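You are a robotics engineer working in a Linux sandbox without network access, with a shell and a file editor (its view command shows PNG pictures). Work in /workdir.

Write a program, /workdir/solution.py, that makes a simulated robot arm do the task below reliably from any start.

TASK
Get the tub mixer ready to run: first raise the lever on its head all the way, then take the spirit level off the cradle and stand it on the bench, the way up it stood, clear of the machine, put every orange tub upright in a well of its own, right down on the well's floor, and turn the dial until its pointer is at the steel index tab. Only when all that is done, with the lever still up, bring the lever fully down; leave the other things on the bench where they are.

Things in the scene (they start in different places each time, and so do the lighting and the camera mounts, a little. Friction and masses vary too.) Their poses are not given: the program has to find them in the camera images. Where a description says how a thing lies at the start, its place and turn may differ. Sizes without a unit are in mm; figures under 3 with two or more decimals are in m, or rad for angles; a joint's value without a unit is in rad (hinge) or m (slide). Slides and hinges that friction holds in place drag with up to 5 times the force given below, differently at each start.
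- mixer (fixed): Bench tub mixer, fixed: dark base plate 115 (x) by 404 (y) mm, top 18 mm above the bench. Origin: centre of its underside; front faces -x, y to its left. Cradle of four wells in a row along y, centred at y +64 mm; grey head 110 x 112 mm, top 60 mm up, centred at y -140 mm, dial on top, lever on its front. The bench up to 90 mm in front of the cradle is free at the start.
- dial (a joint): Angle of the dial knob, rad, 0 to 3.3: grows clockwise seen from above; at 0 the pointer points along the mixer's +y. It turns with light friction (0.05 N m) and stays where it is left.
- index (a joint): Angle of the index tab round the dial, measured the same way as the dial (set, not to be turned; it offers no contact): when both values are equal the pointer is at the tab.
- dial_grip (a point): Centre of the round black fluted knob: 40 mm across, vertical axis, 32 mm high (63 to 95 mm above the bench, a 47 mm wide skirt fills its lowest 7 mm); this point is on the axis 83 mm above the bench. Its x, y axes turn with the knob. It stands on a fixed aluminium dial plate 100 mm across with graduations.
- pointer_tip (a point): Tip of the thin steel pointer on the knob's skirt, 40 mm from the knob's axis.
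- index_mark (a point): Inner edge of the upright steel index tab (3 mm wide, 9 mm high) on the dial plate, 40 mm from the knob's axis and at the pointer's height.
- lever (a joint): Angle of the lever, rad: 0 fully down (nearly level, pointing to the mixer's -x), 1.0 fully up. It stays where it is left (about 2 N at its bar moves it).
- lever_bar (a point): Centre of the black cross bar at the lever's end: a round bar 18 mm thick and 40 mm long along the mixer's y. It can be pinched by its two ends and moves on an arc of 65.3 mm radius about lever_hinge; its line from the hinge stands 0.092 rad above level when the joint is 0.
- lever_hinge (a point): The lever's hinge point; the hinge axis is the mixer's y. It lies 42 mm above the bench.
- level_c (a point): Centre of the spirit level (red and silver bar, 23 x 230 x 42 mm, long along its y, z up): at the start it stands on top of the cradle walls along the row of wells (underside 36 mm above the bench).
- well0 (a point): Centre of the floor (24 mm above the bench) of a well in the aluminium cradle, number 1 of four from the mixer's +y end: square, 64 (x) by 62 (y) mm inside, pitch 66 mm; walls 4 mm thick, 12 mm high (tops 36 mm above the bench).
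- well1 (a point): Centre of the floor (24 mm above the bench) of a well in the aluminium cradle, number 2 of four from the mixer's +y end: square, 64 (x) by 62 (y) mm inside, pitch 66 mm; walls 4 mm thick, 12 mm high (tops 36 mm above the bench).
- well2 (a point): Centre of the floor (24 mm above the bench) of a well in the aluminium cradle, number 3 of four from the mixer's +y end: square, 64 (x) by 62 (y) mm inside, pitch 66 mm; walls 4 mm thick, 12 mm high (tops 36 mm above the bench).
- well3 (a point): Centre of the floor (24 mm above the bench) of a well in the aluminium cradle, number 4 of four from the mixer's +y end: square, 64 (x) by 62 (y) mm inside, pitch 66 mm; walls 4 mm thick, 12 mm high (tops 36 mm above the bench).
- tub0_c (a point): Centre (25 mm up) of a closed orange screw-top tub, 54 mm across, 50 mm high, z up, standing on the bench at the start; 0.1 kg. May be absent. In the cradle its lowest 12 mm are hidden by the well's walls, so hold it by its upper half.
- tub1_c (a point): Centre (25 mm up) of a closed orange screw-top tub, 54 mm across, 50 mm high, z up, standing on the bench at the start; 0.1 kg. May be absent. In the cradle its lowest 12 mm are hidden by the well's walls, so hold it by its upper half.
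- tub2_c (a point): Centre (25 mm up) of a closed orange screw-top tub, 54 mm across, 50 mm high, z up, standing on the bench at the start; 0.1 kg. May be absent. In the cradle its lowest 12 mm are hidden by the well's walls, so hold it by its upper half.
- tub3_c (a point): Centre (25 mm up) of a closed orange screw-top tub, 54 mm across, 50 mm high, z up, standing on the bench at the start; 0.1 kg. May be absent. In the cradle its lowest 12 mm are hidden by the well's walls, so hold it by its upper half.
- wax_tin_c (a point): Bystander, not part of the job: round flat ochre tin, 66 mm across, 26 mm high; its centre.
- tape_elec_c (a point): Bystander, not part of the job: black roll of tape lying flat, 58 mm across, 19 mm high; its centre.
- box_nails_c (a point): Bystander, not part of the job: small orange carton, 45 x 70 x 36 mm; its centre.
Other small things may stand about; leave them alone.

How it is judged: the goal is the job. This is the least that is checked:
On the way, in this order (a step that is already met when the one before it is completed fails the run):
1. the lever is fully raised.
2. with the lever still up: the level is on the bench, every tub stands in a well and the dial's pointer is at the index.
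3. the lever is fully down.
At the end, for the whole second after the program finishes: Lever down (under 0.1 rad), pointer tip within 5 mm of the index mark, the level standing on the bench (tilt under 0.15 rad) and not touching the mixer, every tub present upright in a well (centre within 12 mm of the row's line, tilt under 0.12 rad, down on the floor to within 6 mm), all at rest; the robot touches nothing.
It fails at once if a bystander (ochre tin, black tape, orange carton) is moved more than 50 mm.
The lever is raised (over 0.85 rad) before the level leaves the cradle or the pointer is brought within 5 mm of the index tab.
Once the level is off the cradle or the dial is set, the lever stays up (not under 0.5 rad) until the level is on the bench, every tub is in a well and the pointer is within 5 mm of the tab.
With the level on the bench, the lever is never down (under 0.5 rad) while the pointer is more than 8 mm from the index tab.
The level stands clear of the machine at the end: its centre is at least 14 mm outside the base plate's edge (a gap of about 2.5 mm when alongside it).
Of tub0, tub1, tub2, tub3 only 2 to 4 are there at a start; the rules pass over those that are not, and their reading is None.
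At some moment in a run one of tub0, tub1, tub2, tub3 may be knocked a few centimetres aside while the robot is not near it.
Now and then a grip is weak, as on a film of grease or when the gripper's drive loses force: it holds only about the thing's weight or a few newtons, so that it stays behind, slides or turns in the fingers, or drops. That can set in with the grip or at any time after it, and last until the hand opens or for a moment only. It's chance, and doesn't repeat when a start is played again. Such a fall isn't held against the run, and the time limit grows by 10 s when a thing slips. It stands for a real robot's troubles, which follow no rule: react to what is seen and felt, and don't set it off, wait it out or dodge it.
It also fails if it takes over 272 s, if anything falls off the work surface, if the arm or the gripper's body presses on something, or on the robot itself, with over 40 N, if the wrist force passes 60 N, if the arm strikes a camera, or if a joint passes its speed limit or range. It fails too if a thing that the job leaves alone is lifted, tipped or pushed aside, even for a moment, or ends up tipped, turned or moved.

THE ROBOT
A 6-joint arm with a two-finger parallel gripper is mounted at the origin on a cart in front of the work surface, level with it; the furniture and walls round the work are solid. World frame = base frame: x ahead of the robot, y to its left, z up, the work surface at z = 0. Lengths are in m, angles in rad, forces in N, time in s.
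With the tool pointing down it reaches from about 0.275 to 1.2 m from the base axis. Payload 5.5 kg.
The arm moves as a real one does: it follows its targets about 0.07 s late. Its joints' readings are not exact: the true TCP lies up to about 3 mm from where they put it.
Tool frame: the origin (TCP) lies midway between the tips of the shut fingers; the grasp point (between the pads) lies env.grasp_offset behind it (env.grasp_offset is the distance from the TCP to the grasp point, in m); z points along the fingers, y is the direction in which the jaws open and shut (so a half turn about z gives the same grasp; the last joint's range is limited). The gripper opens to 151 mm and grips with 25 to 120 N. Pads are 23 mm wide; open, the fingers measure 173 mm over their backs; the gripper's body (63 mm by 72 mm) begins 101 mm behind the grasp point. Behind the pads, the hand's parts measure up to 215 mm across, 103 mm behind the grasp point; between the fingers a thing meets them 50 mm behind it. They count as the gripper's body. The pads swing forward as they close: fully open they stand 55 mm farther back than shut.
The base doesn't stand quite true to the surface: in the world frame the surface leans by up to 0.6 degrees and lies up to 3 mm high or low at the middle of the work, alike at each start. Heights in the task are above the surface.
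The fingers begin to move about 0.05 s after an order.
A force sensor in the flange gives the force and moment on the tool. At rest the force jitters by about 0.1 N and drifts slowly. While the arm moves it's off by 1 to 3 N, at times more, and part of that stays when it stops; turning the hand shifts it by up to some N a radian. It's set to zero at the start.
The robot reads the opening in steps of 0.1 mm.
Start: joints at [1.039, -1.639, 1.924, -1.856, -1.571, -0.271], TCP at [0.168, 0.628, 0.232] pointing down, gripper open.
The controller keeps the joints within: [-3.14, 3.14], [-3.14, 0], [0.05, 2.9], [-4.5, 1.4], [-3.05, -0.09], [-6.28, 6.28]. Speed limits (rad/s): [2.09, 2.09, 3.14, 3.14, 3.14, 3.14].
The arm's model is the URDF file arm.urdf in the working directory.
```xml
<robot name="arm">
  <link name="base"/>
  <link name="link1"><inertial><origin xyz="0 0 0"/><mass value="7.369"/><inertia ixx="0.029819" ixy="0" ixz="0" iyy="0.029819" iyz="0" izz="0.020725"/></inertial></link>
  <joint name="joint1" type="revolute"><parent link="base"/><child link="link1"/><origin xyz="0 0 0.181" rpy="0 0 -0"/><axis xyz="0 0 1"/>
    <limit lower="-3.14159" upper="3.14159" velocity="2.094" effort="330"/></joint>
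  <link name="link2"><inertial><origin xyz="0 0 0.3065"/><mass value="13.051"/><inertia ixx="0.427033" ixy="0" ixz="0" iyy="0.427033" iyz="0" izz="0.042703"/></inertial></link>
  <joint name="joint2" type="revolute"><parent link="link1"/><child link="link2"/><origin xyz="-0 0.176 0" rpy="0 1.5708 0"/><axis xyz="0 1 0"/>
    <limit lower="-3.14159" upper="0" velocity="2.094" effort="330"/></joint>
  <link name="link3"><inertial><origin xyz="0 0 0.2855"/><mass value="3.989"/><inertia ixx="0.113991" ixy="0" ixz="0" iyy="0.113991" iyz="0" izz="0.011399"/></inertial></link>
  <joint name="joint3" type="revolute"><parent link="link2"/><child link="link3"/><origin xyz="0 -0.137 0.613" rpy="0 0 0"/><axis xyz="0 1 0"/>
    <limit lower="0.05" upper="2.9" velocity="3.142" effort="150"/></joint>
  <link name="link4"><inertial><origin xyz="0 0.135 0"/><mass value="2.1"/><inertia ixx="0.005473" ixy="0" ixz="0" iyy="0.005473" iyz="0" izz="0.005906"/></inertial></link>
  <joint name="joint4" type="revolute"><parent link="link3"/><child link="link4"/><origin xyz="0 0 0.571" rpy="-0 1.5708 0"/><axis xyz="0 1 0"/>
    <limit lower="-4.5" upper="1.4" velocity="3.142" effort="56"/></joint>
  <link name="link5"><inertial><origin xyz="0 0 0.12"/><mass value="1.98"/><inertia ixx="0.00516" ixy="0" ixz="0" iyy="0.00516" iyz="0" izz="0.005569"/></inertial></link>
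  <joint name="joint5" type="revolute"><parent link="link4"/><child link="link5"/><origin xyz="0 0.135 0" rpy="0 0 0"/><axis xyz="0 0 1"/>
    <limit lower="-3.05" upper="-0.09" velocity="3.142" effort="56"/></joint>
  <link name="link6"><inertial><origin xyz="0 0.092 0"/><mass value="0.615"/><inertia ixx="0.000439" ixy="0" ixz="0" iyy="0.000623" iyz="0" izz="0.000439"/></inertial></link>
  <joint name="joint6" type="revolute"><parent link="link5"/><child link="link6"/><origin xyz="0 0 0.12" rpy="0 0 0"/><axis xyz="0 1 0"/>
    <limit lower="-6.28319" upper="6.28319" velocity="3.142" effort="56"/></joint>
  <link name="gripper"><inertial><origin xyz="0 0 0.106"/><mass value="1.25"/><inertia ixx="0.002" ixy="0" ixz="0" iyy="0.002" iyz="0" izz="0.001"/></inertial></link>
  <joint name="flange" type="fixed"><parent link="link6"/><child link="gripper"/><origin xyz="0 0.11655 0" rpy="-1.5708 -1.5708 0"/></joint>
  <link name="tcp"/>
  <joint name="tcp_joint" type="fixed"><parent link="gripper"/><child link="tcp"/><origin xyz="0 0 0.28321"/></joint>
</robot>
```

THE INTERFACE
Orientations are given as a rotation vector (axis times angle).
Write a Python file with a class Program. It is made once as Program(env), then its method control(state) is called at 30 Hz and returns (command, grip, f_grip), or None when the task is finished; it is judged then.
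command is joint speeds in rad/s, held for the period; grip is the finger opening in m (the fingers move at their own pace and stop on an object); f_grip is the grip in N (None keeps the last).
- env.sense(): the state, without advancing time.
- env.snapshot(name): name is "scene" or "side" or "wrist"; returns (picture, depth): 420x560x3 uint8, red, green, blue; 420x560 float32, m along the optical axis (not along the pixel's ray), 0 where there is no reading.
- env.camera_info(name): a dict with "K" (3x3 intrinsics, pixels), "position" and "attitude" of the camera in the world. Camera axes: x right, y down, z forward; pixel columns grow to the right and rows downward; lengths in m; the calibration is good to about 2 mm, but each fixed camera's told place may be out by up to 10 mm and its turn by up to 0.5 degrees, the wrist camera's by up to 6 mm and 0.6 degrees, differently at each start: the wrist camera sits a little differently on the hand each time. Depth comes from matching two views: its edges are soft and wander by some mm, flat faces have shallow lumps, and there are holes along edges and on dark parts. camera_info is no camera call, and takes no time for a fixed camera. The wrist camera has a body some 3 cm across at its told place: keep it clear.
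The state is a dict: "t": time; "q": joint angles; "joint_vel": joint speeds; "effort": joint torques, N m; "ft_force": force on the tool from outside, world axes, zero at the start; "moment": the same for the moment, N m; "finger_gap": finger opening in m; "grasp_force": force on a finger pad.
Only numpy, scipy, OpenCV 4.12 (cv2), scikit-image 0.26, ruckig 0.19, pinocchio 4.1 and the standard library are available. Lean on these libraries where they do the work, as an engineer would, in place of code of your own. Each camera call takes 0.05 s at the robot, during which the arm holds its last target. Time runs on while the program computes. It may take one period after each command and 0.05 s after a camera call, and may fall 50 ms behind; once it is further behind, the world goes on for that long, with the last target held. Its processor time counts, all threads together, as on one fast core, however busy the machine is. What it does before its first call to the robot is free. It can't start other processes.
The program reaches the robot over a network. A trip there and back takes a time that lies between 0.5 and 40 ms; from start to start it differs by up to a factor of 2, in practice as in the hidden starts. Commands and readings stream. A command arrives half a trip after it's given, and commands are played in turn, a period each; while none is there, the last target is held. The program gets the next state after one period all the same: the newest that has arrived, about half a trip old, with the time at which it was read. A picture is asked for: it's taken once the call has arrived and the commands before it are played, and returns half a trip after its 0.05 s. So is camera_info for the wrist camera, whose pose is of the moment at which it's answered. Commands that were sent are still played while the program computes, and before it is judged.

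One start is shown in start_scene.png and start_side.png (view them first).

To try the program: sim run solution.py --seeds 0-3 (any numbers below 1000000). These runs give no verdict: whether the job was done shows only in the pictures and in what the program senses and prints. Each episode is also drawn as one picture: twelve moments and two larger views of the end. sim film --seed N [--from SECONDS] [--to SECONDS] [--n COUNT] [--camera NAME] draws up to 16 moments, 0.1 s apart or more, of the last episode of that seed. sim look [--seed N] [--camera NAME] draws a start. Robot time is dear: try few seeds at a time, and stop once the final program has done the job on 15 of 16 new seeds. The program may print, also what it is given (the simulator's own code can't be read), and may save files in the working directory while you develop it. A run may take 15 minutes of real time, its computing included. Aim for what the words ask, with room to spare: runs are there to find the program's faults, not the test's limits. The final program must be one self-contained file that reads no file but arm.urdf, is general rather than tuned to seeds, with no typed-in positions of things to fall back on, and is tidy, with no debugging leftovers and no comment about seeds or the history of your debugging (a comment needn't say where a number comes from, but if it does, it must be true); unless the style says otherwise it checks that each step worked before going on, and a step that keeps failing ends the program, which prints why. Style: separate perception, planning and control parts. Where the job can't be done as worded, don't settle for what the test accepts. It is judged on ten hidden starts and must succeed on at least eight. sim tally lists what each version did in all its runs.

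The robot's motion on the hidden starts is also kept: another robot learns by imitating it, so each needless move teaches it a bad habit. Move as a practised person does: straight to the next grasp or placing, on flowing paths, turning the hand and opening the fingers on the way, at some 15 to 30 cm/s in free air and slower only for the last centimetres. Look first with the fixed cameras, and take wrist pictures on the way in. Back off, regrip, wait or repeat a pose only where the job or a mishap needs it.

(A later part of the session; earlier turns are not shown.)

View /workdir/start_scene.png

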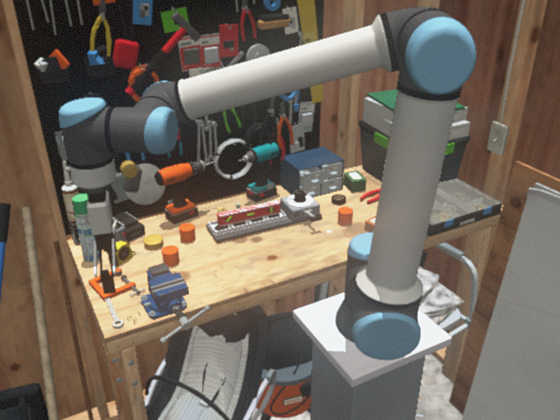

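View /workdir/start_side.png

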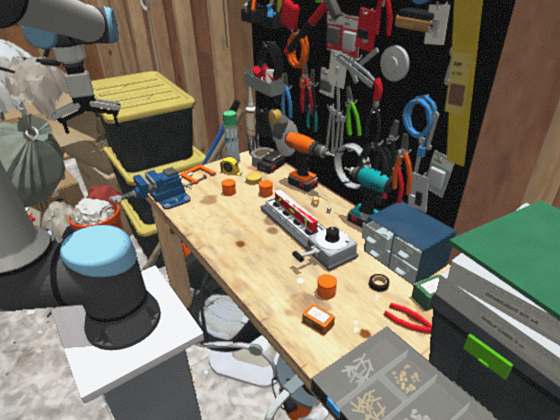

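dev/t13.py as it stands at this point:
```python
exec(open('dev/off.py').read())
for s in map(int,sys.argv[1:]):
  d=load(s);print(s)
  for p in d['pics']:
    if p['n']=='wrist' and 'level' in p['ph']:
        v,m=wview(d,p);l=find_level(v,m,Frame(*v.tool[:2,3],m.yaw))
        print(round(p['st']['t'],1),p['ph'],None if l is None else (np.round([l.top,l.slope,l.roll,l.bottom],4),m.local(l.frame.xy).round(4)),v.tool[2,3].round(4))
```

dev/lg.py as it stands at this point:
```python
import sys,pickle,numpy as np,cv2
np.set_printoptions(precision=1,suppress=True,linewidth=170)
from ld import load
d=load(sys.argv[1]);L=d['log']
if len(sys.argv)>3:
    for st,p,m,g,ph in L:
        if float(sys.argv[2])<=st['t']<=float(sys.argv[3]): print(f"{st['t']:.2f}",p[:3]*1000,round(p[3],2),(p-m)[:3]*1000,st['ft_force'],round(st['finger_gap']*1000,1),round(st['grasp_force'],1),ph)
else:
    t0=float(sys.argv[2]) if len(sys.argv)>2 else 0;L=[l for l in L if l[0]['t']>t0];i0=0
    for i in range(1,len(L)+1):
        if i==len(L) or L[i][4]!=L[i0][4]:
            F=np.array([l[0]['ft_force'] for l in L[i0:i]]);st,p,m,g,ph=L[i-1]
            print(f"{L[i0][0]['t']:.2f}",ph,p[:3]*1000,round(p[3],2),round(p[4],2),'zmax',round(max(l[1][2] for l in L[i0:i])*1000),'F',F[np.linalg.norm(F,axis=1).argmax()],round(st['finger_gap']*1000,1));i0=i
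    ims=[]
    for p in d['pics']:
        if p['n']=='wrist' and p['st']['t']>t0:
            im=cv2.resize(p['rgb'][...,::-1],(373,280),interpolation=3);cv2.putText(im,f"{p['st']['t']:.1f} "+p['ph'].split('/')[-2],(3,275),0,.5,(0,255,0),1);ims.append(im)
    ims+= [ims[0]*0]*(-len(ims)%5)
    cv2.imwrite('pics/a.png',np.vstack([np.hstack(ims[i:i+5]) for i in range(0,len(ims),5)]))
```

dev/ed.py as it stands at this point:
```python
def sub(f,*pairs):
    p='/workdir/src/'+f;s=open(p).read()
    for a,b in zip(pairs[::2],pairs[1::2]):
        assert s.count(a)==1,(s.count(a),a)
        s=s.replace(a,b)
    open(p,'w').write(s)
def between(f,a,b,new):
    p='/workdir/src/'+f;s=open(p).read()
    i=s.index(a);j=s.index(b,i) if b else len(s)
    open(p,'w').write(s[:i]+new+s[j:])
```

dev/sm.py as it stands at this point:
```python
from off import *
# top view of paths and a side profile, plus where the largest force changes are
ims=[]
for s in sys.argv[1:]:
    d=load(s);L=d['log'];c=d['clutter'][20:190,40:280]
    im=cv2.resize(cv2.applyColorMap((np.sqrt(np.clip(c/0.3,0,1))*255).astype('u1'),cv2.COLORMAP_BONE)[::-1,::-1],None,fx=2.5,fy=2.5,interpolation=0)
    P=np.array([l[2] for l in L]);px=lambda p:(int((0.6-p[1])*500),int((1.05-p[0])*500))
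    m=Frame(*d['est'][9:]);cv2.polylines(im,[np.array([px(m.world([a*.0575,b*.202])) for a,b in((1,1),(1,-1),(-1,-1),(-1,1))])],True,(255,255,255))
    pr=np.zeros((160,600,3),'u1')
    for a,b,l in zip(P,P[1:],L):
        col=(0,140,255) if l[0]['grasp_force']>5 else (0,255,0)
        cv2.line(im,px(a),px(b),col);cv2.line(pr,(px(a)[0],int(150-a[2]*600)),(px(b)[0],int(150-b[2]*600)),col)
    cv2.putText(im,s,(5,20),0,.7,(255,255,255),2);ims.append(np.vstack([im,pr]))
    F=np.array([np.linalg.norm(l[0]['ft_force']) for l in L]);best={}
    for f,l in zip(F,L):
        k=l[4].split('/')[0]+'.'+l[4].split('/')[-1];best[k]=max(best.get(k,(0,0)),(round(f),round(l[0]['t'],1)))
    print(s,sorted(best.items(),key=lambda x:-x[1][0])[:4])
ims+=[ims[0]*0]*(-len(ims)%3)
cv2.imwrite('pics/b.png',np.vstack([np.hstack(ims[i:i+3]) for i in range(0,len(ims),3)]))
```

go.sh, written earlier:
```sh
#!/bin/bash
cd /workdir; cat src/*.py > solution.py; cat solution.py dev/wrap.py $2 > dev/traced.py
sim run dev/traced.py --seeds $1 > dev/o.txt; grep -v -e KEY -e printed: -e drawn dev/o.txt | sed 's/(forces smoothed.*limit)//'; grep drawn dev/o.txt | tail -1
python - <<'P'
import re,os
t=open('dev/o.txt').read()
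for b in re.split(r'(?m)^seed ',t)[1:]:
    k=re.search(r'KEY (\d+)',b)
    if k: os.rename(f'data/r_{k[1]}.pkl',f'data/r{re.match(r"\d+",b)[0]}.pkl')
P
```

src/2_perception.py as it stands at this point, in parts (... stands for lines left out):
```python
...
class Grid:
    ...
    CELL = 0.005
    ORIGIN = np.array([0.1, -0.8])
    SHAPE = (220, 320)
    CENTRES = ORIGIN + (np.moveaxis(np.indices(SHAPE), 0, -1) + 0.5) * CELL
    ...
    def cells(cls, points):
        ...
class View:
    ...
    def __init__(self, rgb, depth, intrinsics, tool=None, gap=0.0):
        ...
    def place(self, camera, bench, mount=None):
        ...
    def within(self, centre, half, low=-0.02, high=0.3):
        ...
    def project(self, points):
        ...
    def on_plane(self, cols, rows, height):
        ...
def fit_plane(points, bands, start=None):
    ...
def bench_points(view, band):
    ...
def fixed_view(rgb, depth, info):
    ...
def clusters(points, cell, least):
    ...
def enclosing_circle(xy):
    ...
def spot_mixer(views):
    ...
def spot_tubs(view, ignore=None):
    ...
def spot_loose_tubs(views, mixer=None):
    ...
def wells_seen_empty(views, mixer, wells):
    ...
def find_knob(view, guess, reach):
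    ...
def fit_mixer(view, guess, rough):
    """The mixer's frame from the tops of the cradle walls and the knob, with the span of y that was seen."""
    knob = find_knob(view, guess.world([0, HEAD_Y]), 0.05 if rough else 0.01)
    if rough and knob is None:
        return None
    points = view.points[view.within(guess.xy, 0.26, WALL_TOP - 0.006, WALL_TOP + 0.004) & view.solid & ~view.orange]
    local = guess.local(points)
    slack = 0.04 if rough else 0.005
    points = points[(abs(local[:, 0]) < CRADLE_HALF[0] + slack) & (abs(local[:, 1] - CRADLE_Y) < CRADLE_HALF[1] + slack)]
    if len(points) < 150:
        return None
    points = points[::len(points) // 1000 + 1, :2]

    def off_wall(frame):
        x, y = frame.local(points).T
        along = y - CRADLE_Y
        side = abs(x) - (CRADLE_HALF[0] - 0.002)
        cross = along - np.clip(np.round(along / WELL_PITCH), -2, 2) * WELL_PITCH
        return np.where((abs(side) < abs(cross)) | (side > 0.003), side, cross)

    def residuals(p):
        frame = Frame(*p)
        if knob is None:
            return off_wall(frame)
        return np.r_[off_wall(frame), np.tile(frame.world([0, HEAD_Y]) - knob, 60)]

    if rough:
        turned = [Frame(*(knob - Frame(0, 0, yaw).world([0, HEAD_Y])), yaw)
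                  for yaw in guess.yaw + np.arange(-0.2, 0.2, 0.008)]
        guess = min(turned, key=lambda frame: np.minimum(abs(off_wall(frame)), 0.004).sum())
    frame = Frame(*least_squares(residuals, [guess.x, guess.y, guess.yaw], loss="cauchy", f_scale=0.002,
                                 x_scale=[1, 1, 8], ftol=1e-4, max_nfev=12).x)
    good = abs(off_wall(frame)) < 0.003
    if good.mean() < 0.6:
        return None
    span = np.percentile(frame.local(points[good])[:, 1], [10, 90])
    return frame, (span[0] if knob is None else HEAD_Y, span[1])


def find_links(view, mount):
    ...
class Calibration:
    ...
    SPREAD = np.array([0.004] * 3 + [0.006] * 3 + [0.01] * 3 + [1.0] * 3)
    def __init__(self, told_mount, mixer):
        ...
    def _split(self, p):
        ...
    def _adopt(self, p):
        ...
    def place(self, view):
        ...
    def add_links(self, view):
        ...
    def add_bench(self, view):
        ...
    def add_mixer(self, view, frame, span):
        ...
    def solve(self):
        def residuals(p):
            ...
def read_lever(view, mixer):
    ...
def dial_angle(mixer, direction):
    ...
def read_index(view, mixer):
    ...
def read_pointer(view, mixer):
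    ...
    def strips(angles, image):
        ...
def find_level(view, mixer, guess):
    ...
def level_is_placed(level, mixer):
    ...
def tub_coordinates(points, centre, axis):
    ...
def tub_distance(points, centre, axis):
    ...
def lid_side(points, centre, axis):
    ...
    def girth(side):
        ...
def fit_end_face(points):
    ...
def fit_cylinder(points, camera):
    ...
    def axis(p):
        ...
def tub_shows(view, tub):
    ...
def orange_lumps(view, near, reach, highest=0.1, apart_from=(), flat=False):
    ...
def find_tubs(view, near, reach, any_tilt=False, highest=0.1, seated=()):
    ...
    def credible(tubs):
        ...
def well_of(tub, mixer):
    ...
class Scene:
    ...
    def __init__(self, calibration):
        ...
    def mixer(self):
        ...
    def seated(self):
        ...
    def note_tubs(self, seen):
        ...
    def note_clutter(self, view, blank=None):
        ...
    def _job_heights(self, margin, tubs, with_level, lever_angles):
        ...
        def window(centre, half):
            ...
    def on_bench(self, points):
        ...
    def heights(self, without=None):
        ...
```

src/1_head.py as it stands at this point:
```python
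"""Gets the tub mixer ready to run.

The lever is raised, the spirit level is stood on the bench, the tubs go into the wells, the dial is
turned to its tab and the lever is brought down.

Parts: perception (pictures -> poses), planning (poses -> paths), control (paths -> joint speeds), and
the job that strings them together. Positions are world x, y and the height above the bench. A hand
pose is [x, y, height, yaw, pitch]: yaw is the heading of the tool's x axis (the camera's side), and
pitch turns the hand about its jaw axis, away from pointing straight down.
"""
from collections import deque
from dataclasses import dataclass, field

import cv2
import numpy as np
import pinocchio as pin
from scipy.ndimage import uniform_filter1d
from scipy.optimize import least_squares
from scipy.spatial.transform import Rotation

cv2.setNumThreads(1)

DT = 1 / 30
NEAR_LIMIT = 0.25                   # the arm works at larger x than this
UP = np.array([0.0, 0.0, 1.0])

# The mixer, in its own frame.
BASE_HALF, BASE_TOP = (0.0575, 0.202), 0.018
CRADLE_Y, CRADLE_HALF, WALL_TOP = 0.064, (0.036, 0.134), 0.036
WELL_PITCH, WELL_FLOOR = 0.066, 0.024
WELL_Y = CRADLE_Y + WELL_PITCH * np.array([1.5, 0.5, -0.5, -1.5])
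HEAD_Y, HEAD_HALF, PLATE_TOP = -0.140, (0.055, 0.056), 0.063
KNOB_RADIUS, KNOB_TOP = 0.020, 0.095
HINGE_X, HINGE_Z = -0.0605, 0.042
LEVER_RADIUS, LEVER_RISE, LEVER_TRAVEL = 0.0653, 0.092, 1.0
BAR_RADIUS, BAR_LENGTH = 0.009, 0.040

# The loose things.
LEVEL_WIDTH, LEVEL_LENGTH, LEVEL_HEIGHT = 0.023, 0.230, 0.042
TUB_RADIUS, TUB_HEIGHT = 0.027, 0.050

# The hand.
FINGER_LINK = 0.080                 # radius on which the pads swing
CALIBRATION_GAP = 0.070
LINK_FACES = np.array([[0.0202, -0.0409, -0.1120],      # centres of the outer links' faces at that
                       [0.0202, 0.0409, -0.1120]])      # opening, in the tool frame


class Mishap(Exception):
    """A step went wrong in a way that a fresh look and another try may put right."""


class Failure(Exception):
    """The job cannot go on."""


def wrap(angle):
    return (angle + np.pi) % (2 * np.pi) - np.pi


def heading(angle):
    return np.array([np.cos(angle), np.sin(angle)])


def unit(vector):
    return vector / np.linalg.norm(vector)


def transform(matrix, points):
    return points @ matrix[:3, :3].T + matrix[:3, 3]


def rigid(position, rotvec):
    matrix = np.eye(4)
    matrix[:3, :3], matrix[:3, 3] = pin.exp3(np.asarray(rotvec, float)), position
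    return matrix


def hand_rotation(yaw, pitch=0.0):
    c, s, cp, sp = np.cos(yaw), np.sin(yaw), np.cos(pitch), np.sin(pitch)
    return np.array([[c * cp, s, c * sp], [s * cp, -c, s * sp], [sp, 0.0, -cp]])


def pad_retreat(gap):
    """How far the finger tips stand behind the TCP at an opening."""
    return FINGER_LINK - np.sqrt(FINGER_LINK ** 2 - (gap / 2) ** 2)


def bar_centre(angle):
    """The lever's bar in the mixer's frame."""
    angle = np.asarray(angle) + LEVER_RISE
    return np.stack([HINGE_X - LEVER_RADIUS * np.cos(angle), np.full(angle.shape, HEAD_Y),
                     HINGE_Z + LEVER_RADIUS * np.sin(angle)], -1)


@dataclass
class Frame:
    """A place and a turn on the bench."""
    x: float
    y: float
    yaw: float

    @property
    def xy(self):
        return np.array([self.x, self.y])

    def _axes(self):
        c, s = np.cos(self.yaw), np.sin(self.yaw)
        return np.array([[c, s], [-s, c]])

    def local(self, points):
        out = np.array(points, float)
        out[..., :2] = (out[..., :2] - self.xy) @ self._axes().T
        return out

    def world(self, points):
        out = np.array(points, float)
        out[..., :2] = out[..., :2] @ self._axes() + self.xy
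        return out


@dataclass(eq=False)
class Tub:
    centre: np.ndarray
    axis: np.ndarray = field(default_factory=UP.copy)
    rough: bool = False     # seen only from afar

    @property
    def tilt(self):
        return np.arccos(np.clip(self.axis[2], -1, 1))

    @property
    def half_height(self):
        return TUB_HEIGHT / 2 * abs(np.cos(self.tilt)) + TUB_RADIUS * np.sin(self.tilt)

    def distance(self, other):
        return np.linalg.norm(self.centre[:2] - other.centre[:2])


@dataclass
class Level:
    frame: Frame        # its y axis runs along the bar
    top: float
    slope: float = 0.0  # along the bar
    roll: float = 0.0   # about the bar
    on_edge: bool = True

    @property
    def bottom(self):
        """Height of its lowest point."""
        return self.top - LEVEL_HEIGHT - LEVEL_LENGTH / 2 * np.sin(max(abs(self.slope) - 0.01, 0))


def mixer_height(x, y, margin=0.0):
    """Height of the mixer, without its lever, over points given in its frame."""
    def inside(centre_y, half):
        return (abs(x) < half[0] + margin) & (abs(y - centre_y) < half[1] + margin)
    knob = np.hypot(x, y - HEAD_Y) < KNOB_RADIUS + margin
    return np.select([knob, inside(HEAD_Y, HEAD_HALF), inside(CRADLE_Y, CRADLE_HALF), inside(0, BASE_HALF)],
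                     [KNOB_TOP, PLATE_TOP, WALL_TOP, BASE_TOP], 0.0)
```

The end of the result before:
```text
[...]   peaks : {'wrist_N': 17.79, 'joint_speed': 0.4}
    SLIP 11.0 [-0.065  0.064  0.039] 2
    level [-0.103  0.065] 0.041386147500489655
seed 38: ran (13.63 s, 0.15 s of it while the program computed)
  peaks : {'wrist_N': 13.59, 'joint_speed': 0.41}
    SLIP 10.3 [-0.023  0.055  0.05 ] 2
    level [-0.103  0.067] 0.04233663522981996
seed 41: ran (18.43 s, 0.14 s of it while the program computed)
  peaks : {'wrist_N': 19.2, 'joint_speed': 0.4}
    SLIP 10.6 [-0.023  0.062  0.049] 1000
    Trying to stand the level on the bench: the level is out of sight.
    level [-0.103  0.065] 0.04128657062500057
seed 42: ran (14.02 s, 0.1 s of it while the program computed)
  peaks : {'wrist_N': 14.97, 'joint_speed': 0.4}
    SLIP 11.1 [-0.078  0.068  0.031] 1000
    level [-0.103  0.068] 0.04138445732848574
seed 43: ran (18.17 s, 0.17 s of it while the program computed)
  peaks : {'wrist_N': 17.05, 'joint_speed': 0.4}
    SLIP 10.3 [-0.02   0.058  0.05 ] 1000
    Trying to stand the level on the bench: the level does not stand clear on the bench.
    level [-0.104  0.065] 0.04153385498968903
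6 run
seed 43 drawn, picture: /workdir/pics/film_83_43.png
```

```bash
cd /workdir; python dev/t13.py 41 43; python dev/lg.py 43 9 |tail -22; python dev/lg.py 41 9 | tail -22
```

View /workdir/pics/a.png

```text
41
8.6 move_level/hover/look/wrist_view (array([ 0.0781, -0.0029, -0.001 ,  0.0361]), array([0.0066, 0.0608])) 0.1272
10.2 move_level/lift_level/look/wrist_view (array([ 0.0881, -0.0024,  0.0034,  0.0461]), array([0.0075, 0.0622])) 0.0538
10.9 move_level/carry_level/look/wrist_view (array([ 0.0597, -0.0037,  0.1361,  0.0177]), array([-0.0606,  0.0642])) 0.0449
11.8 move_level/carry_level/look/wrist_view (array([ 0.0411, -0.0022, -0.0043, -0.0009]), array([-0.0744,  0.0636])) 0.0436
13.1 move_level/wrist_view None 0.0439
13.9 move_level/hover/look/wrist_view (array([ 0.0412, -0.0021,  0.0006, -0.0008]), array([-0.0748,  0.062 ])) 0.1281
15.4 move_level/lift_level/look/wrist_view (array([ 0.0513, -0.002 ,  0.0026,  0.0093]), array([-0.0741,  0.063 ])) 0.033
17.1 move_level/wrist_view (array([ 0.0413, -0.0022, -0.006 , -0.0007]), array([-0.1032,  0.0648])) 0.0232
43
8.4 move_level/hover/look/wrist_view (array([ 0.0781, -0.0015,  0.0007,  0.0361]), array([0.003, 0.057])) 0.127
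10.0 move_level/lift_level/look/wrist_view (array([ 0.0881, -0.0019, -0.0005,  0.0461]), array([0.0035, 0.0589])) 0.0538
10.8 move_level/carry_level/look/wrist_view (array([ 0.0599, -0.0016,  0.1365,  0.0179]), array([-0.062 ,  0.0635])) 0.0449
11.6 move_level/carry_level/look/wrist_view (array([ 0.0414, -0.0019, -0.0004, -0.0006]), array([-0.0754,  0.0662])) 0.0434
12.9 move_level/wrist_view (array([ 0.0415, -0.0029,  0.0046, -0.0005]), array([-0.0744,  0.0655])) 0.0435
13.7 move_level/hover/look/wrist_view (array([ 0.0414, -0.0015, -0.0043, -0.0006]), array([-0.0747,  0.0642])) 0.1276
15.2 move_level/lift_level/look/wrist_view (array([ 0.0515, -0.002 , -0.0063,  0.0095]), array([-0.0743,  0.0656])) 0.0328
16.9 move_level/wrist_view (array([ 0.0415, -0.0019, -0.0011, -0.0005]), array([-0.1038,  0.0654])) 0.023
9.02 move_level/travel/follow [562.7 129.8  41.9] 1.71 0.0 zmax 55 F [-0.2  0.8 -1.6] 40.0
9.32 move_level/lift_level/grip [562.7 129.8  41.9] 1.71 0.0 zmax 42 F [-0.6  0.4  1.7] 22.2
9.58 move_level/lift_level/straight/follow [562.7 129.8  51.9] 1.71 0.0 zmax 52 F [-0.7  0.4 -3.8] 22.2
9.92 move_level/lift_level/look/hold [562.7 129.8  51.9] 1.71 0.0 zmax 52 F [-0.8  0.7 -2.3] 22.2
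9.95 move_level/carry_level/touch_down/follow [498.3 123.2  42.5] 1.73 0.0 zmax 52 F [-0.  -0.   6.5] 24.5
10.67 move_level/carry_level/look/hold [498.3 123.2  42.5] 1.73 0.0 zmax 43 F [-3.8 -2.  11.7] 24.5
10.70 move_level/carry_level/touch_down/follow [473.6 120.6  40.8] 1.74 0.0 zmax 48 F [ 1.9  2.1 17.9] 24.5
11.52 move_level/carry_level/look/hold [473.6 120.6  40.8] 1.74 0.0 zmax 41 F [ 1.5  2.6 23. ] 24.5
11.55 move_level/carry_level/touch_down/follow [456.8 118.9  40.7] 1.74 0.0 zmax 47 F [-3.6  0.7 11.2] 24.5
12.67 move_level/release [456.8 118.9  40.7] 1.74 0.0 zmax 41 F [-3.4  0.5 13.4] 30.9
12.80 move_level/hover/travel/follow [473.6 122.4 125. ] 1.74 0.0 zmax 125 F [-1.7  0.4 -2.2] 40.0
13.59 move_level/hover/look/hold [473.6 122.4 125. ] 1.74 0.0 zmax 125 F [-0.9  0.4  0.9] 40.0
13.62 move_level/travel/follow [485.  123.5  20.5] 1.75 0.0 zmax 125 F [-0.6  0.2  2.3] 40.0
14.54 move_level/lift_level/grip [485.  123.5  20.5] 1.75 0.0 zmax 20 F [-0.3  0.5  3. ] 21.7
14.81 move_level/lift_level/straight/follow [485.  123.5  30.5] 1.75 0.0 zmax 30 F [-1.1  0.6 -3.6] 21.7
15.14 move_level/lift_level/look/hold [485.  123.5  30.5] 1.75 0.0 zmax 30 F [-1.   0.5 -2. ] 21.7
15.18 move_level/carry_level/touch_down/follow [456.2 118.2  20.4] 1.75 0.0 zmax 43 F [-4.1  0.6 13.9] 21.7
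16.69 move_level/release [456.2 118.2  20.4] 1.75 0.0 zmax 20 F [-3.3  1.  15.7] 28.0
16.82 load_tub/reach_for_tub/close_in_on_tub/hover/travel/follow [456.2 118.2  20.6] 1.75 0.0 zmax 21 F [-0.3  0.2  0.2] 33.4
9.03 move_level/travel/follow [541.5  49.5  41.8] 1.74 0.0 zmax 83 F [0.2 1.4 2.3] 40.0
9.50 move_level/lift_level/grip [541.5  49.5  41.8] 1.74 0.0 zmax 42 F [6.4 0.5 2.5] 22.2
9.77 move_level/lift_level/straight/follow [541.5  49.5  51.8] 1.74 0.0 zmax 52 F [-0.4 -0.8 -3.9] 22.2
10.10 move_level/lift_level/look/hold [541.5  49.5  51.8] 1.74 0.0 zmax 52 F [-0.  -1.5 -2.1] 22.2
10.13 move_level/carry_level/touch_down/follow [474.9  40.4  42.3] 1.74 0.0 zmax 52 F [-6.8 -2.8  2. ] 24.5
10.85 move_level/carry_level/look/hold [474.9  40.4  42.3] 1.74 0.0 zmax 42 F [-2.  -2.1 18. ] 24.5
10.88 move_level/carry_level/touch_down/follow [448.8  36.8  40.7] 1.74 0.0 zmax 48 F [ 4.1  3.3 16.6] 24.5
11.73 move_level/carry_level/look/hold [448.8  36.8  40.7] 1.74 0.0 zmax 41 F [ 1.1  3.3 26.5] 24.5
11.77 move_level/carry_level/touch_down/follow [432.3  34.6  40.8] 1.74 0.0 zmax 47 F [-0.4  1.3  7.9] 24.5
12.89 move_level/release [432.3  34.6  40.8] 1.74 0.0 zmax 41 F [-3.2  0.5 12. ] 30.9
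13.03 move_level/hover/travel/follow [432.3  34.6 125. ] 1.74 0.0 zmax 125 F [-0.9 -0.7  2.4] 40.0
13.81 move_level/hover/look/hold [432.3  34.6 125. ] 1.74 0.0 zmax 125 F [-0.4 -0.9  0.7] 40.0
13.84 move_level/travel/follow [461.1  37.1  20.5] 1.73 0.0 zmax 125 F [-1.8 -1.4  2.6] 40.0
14.76 move_level/lift_level/grip [461.1  37.1  20.5] 1.73 0.0 zmax 20 F [ 0.3 -0.9  3.3] 21.7
15.03 move_level/lift_level/straight/follow [461.1  37.1  30.5] 1.73 0.0 zmax 30 F [-0.1 -0.8 -4.6] 21.7
15.36 move_level/lift_level/look/hold [461.1  37.1  30.5] 1.73 0.0 zmax 30 F [-0.7 -1.8 -1.9] 21.7
15.39 move_level/carry_level/touch_down/follow [432.   34.2  20.3] 1.74 0.0 zmax 43 F [-5.1  1.3 16.9] 21.7
16.95 move_level/release [432.   34.2  20.3] 1.74 0.0 zmax 20 F [-4.1  1.4 18.2] 28.1
17.08 load_tub/reach_for_tub/close_in_on_tub/hover/travel/follow [432.   34.2  20.6] 1.74 0.0 zmax 21 F [-0.5 -0.6  0.6] 33.4
```

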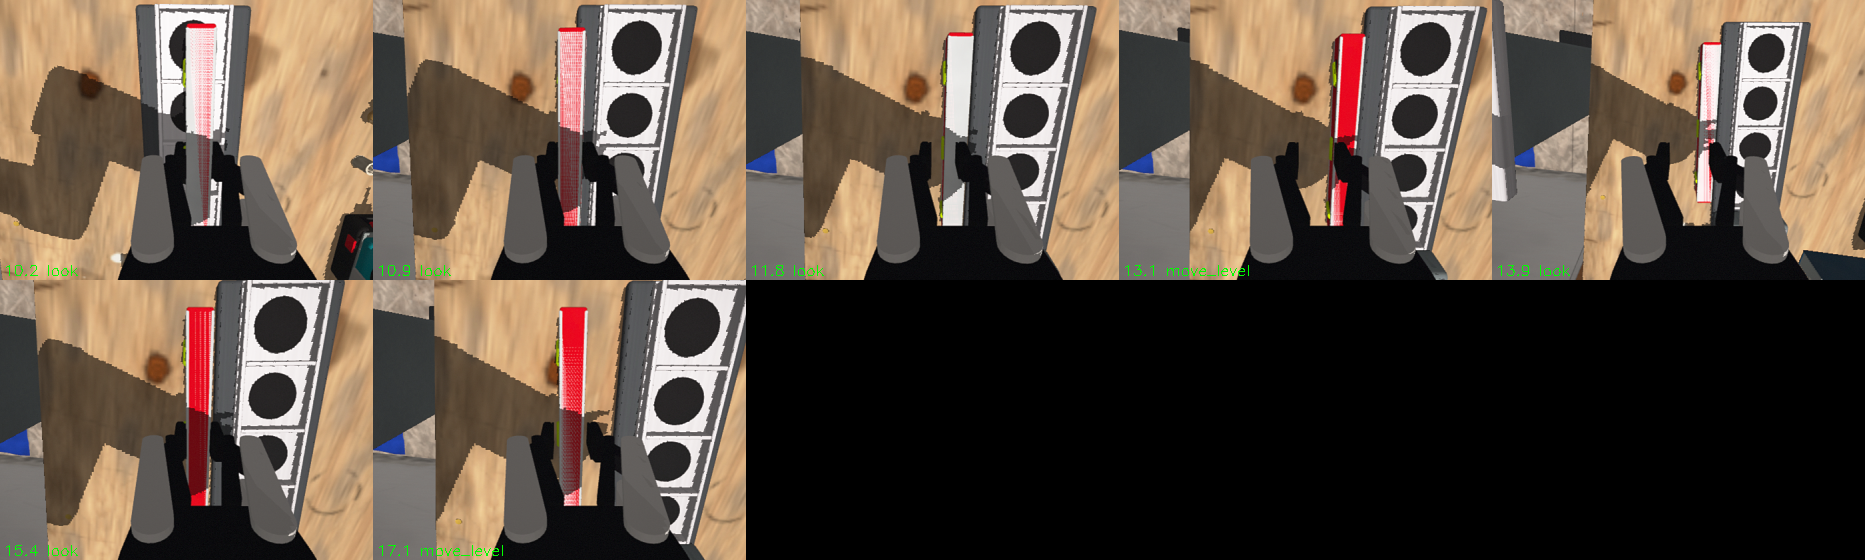

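```bash
cd /workdir; cat src/*.py > solution.py; python -m pyflakes solution.py 2>&1 | head; awk 'length>120{print FILENAME":"FNR": "$0}' src/*.py; python - <<'E'
import re,ast
s=open('/workdir/solution.py').read()
names=set()
for n in ast.walk(ast.parse(s)):
    if isinstance(n,(ast.FunctionDef,ast.ClassDef)): names.add(n.name)
    if isinstance(n,ast.Name) and isinstance(n.ctx,ast.Store): names.add(n.id)
    if isinstance(n,ast.Attribute) and isinstance(n.ctx,ast.Store): names.add(n.attr)
    if isinstance(n,ast.arg): names.add(n.arg)
print([n for n in names if len(re.findall(r'\b'+n+r'\b',s))<2])
E
```

```text
src/2_perception.py:195:     points = points[(abs(local[:, 0]) < CRADLE_HALF[0] + slack) & (abs(local[:, 1] - CRADLE_Y) < CRADLE_HALF[1] + slack)]
src/2_perception.py:322:     points = view.points[view.within(knob, 0.055, PLATE_TOP - 0.005, PLATE_TOP + 0.015) & (view.depth > 0)].astype(float)
src/2_perception.py:374:     keep = (z > mixer_height(x, y, 0.005) + 0.012) & (y > HEAD_Y + HEAD_HALF[1]) & (abs(guess.local(points)[:, 0]) < 0.07)
src/2_perception.py:397:     return (level.on_edge and abs(level.slope) < 0.06 and abs(level.roll) < 0.12 and abs(level.top - LEVEL_HEIGHT) < 0.005
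src/2_perception.py:473:     ends = [(ring * abs(steps) * TUB_RADIUS + side * UP * TUB_HEIGHT / 2, np.tile(side * UP, (len(ring), 1))) for side in (1, -1)]
src/2_perception.py:598:             over = (x > bar[0] - BAR_RADIUS - margin) & (x < HINGE_X + 0.01) & (abs(y - HEAD_Y) < BAR_LENGTH / 2 + margin)
src/3_planning.py:87:     xyz = np.r_[corner(start[:3], a, a + reach), np.linspace(a + reach, b - reach, 26)[1:-1], corner(b - reach, b, goal[:3])]
src/3_planning.py:102:     for rise, fall in sorted(((r, f) for r in rises for f in falls), key=lambda p: max(out[2] + p[0], into[2] + p[1]) + sum(p)):
src/3_planning.py:232:     prices = (prices + 0.004 * abs(yaws - yaw_now) + 0.002 * abs(yaws - yaw_next) + (depths[0] - depths)[:, None]).ravel()
src/3_planning.py:272:     followers = sum(np.sign(mixer.local(other.centre)[1] - CRADLE_Y) == side for other in scene.loose if other is not tub)
src/4_control.py:56:             q += np.linalg.solve(pin.computeFrameJacobian(self.model, self.data, q, self.tcp, pin.LOCAL_WORLD_ALIGNED), error)
['Program']
```

```bash
cd /workdir/dev; python - <<'E'
from ed import *
P='2_perception.py';L='3_planning.py'
sub(P,'''    local = guess.local(points)
    slack = 0.04 if rough else 0.005
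    points = points[(abs(local[:, 0]) < CRADLE_HALF[0] + slack) & (abs(local[:, 1] - CRADLE_Y) < CRADLE_HALF[1] + slack)]
''','''    slack = 0.04 if rough else 0.005
    points = points[(abs(guess.local(points)[:, :2] - [0, CRADLE_Y]) < np.add(CRADLE_HALF, slack)).all(1)]
''')
sub(P,'''    points = view.points[view.within(knob, 0.055, PLATE_TOP - 0.005, PLATE_TOP + 0.015) & (view.depth > 0)].astype(float)
''','''    near = view.within(knob, 0.055, PLATE_TOP - 0.005, PLATE_TOP + 0.015) & (view.depth > 0)
    points = view.points[near].astype(float)
''')
sub(P,'''    keep = (z > mixer_height(x, y, 0.005) + 0.012) & (y > HEAD_Y + HEAD_HALF[1]) & (abs(guess.local(points)[:, 0]) < 0.07)
''','''    keep = (z > mixer_height(x, y, 0.005) + 0.012) & (y > HEAD_Y + HEAD_HALF[1])
    keep &= abs(guess.local(points)[:, 0]) < 0.07
''')
sub(P,'''    return (level.on_edge and abs(level.slope) < 0.06 and abs(level.roll) < 0.12 and abs(level.top - LEVEL_HEIGHT) < 0.005
            and not mixer_height(*line.T, LEVEL_WIDTH / 2 + 0.008).any())
''','''    upright = level.on_edge and abs(level.slope) < 0.06 and abs(level.roll) < 0.12
    clear = not mixer_height(*line.T, LEVEL_WIDTH / 2 + 0.008).any()
    return upright and clear and abs(level.top - LEVEL_HEIGHT) < 0.005
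''')
sub(P,'''np.tile(side * UP, (len(ring), 1))) for side in (1, -1)]''','''np.tile(side * UP, (len(ring), 1)))
            for side in (1, -1)]''')
sub(P,'''            over = (x > bar[0] - BAR_RADIUS - margin) & (x < HINGE_X + 0.01) & (abs(y - HEAD_Y) < BAR_LENGTH / 2 + margin)
''','''            over = (x > bar[0] - BAR_RADIUS - margin) & (x < HINGE_X + 0.01)
            over &= abs(y - HEAD_Y) < BAR_LENGTH / 2 + margin
''')
sub(L,'''26)[1:-1], corner(b - reach, b, goal[:3])]''','''26)[1:-1],
                corner(b - reach, b, goal[:3])]''')
sub(L,'''    for rise, fall in sorted(((r, f) for r in rises for f in falls), key=lambda p: max(out[2] + p[0], into[2] + p[1]) + sum(p)):
''','''    for rise, fall in sorted(product(rises, falls), key=lambda p: max(out[2] + p[0], into[2] + p[1]) + sum(p)):
''')
sub('1_head.py','from dataclasses import dataclass, field\n','from dataclasses import dataclass, field\nfrom itertools import product\n')
sub(L,'''    prices = (prices + 0.004 * abs(yaws - yaw_now) + 0.002 * abs(yaws - yaw_next) + (depths[0] - depths)[:, None]).ravel()
''','''    prices = prices + 0.004 * abs(yaws - yaw_now) + 0.002 * abs(yaws - yaw_next)
    prices = np.add.outer(depths[0] - depths, prices).ravel()
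''')
sub(L,'''    followers = sum(np.sign(mixer.local(other.centre)[1] - CRADLE_Y) == side for other in scene.loose if other is not tub)
''','''    followers = sum(np.sign(mixer.local(other.centre)[1] - CRADLE_Y) == side
                    for other in scene.loose if other is not tub)
''')
sub('4_control.py','''            q += np.linalg.solve(pin.computeFrameJacobian(self.model, self.data, q, self.tcp, pin.LOCAL_WORLD_ALIGNED), error)
''','''            jacobian = pin.computeFrameJacobian(self.model, self.data, q, self.tcp, pin.LOCAL_WORLD_ALIGNED)
            q += np.linalg.solve(jacobian, error)
''')
E
cd ..; dev/go.sh 50-55 | cut -c1-150; python dev/sm.py 50 51 52 53 54 55
```

View /workdir/pics/b.png

```text
seed 50: ran (33.05 s, 0.13 s of it while the program computed)
  peaks : {'wrist_N': 23.25, 'joint_speed': 0.41}
    The mixer is ready.
    est [-0.0037, 0.0004, 0.0018, 0.0004, 0.0045, -0.0038, -0.0094, -0.0019, 0.0078, 0.5693, 0.0495, 0.2329] links True filled {0, 1} index 2.76165483
seed 51: ran (37.04 s, 0.1 s of it while the program computed)
  peaks : {'wrist_N': 30.09, 'joint_speed': 0.41}
    Carrying a tub: the grip weakened.
    Trying to put a tub in a well: the tub is not in a well yet.
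    The mixer is ready.
    est [0.0013, 0.0017, -0.0027, -0.0047, 0.0036, 0.0006, -0.0089, -0.0023, 0.0055, 0.579, -0.0522, -0.1361] links True filled {0, 1} index 2.6080003
seed 52: ran (32.92 s, 0.16 s of it while the program computed)
  peaks : {'wrist_N': 30.98, 'joint_speed': 0.47}
    The mixer is ready.
    est [0.0007, -0.0022, -0.0042, 0.0043, -0.0001, -0.0003, -0.0082, -0.0023, 0.0053, 0.5875, 0.0017, -0.2462] links True filled {0, 1} index 2.87211
seed 53: ran (48.8 s, 0.15 s of it while the program computed)
  peaks : {'wrist_N': 24.13, 'joint_speed': 0.42}
    Trying to lift the level: it slipped in the fingers.
    The mixer is ready.
    est [0.0003, 0.0017, -0.0012, -0.0025, 0.0026, -0.0012, -0.0092, -0.0019, 0.0067, 0.5414, -0.0685, 0.2151] links True filled {0, 1, 2, 3} index 2.
seed 54: ran (39.52 s, 0.12 s of it while the program computed)
  peaks : {'wrist_N': 24.42, 'joint_speed': 0.53}
    The mixer is ready.
    est [0.0022, 0.0001, -0.0032, -0.0064, 0.0018, -0.0032, -0.0077, -0.0019, 0.005, 0.5512, 0.0724, 0.0407] links True filled {0, 1, 3} index 2.73674
seed 55: ran (39.93 s, 0.16 s of it while the program computed)
  peaks : {'wrist_N': 26.16, 'joint_speed': 0.41}
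    The mixer is ready.
    est [0.0015, 0.0033, 0.0047, 0.0046, -0.0037, -0.0007, -0.008, -0.0022, 0.0084, 0.621, 0.1308, -0.1329] links True filled {0, 1, 3} index 2.623607
6 run
seed 55 drawn, picture: /workdir/pics/film_89_55.png
50 [('swing_lever.grip', (33, 29.7)), ('set_dial.grip', (32, 25.7)), ('swing_lever.release', (29, 30.8)), ('swing_lever.follow', (20, 30.0))]
51 [('swing_lever.release', (37, 34.8)), ('swing_lever.grip', (33, 33.6)), ('swing_lever.follow', (28, 34.8)), ('set_dial.grip', (24, 29.6))]
52 [('swing_lever.release', (37, 30.7)), ('swing_lever.grip', (33, 29.5)), ('set_dial.grip', (32, 25.1)), ('swing_lever.follow', (28, 30.7))]
53 [('swing_lever.grip', (33, 45.5)), ('swing_lever.release', (29, 46.6)), ('set_dial.grip', (27, 41.6)), ('swing_lever.follow', (21, 46.5))]
54 [('swing_lever.release', (32, 37.3)), ('swing_lever.grip', (28, 36.1)), ('set_dial.grip', (26, 31.9)), ('swing_lever.follow', (22, 37.3))]
55 [('swing_lever.release', (30, 37.7)), ('swing_lever.grip', (29, 36.4)), ('swing_lever.follow', (27, 36.8)), ('set_dial.grip', (19, 32.5))]
```

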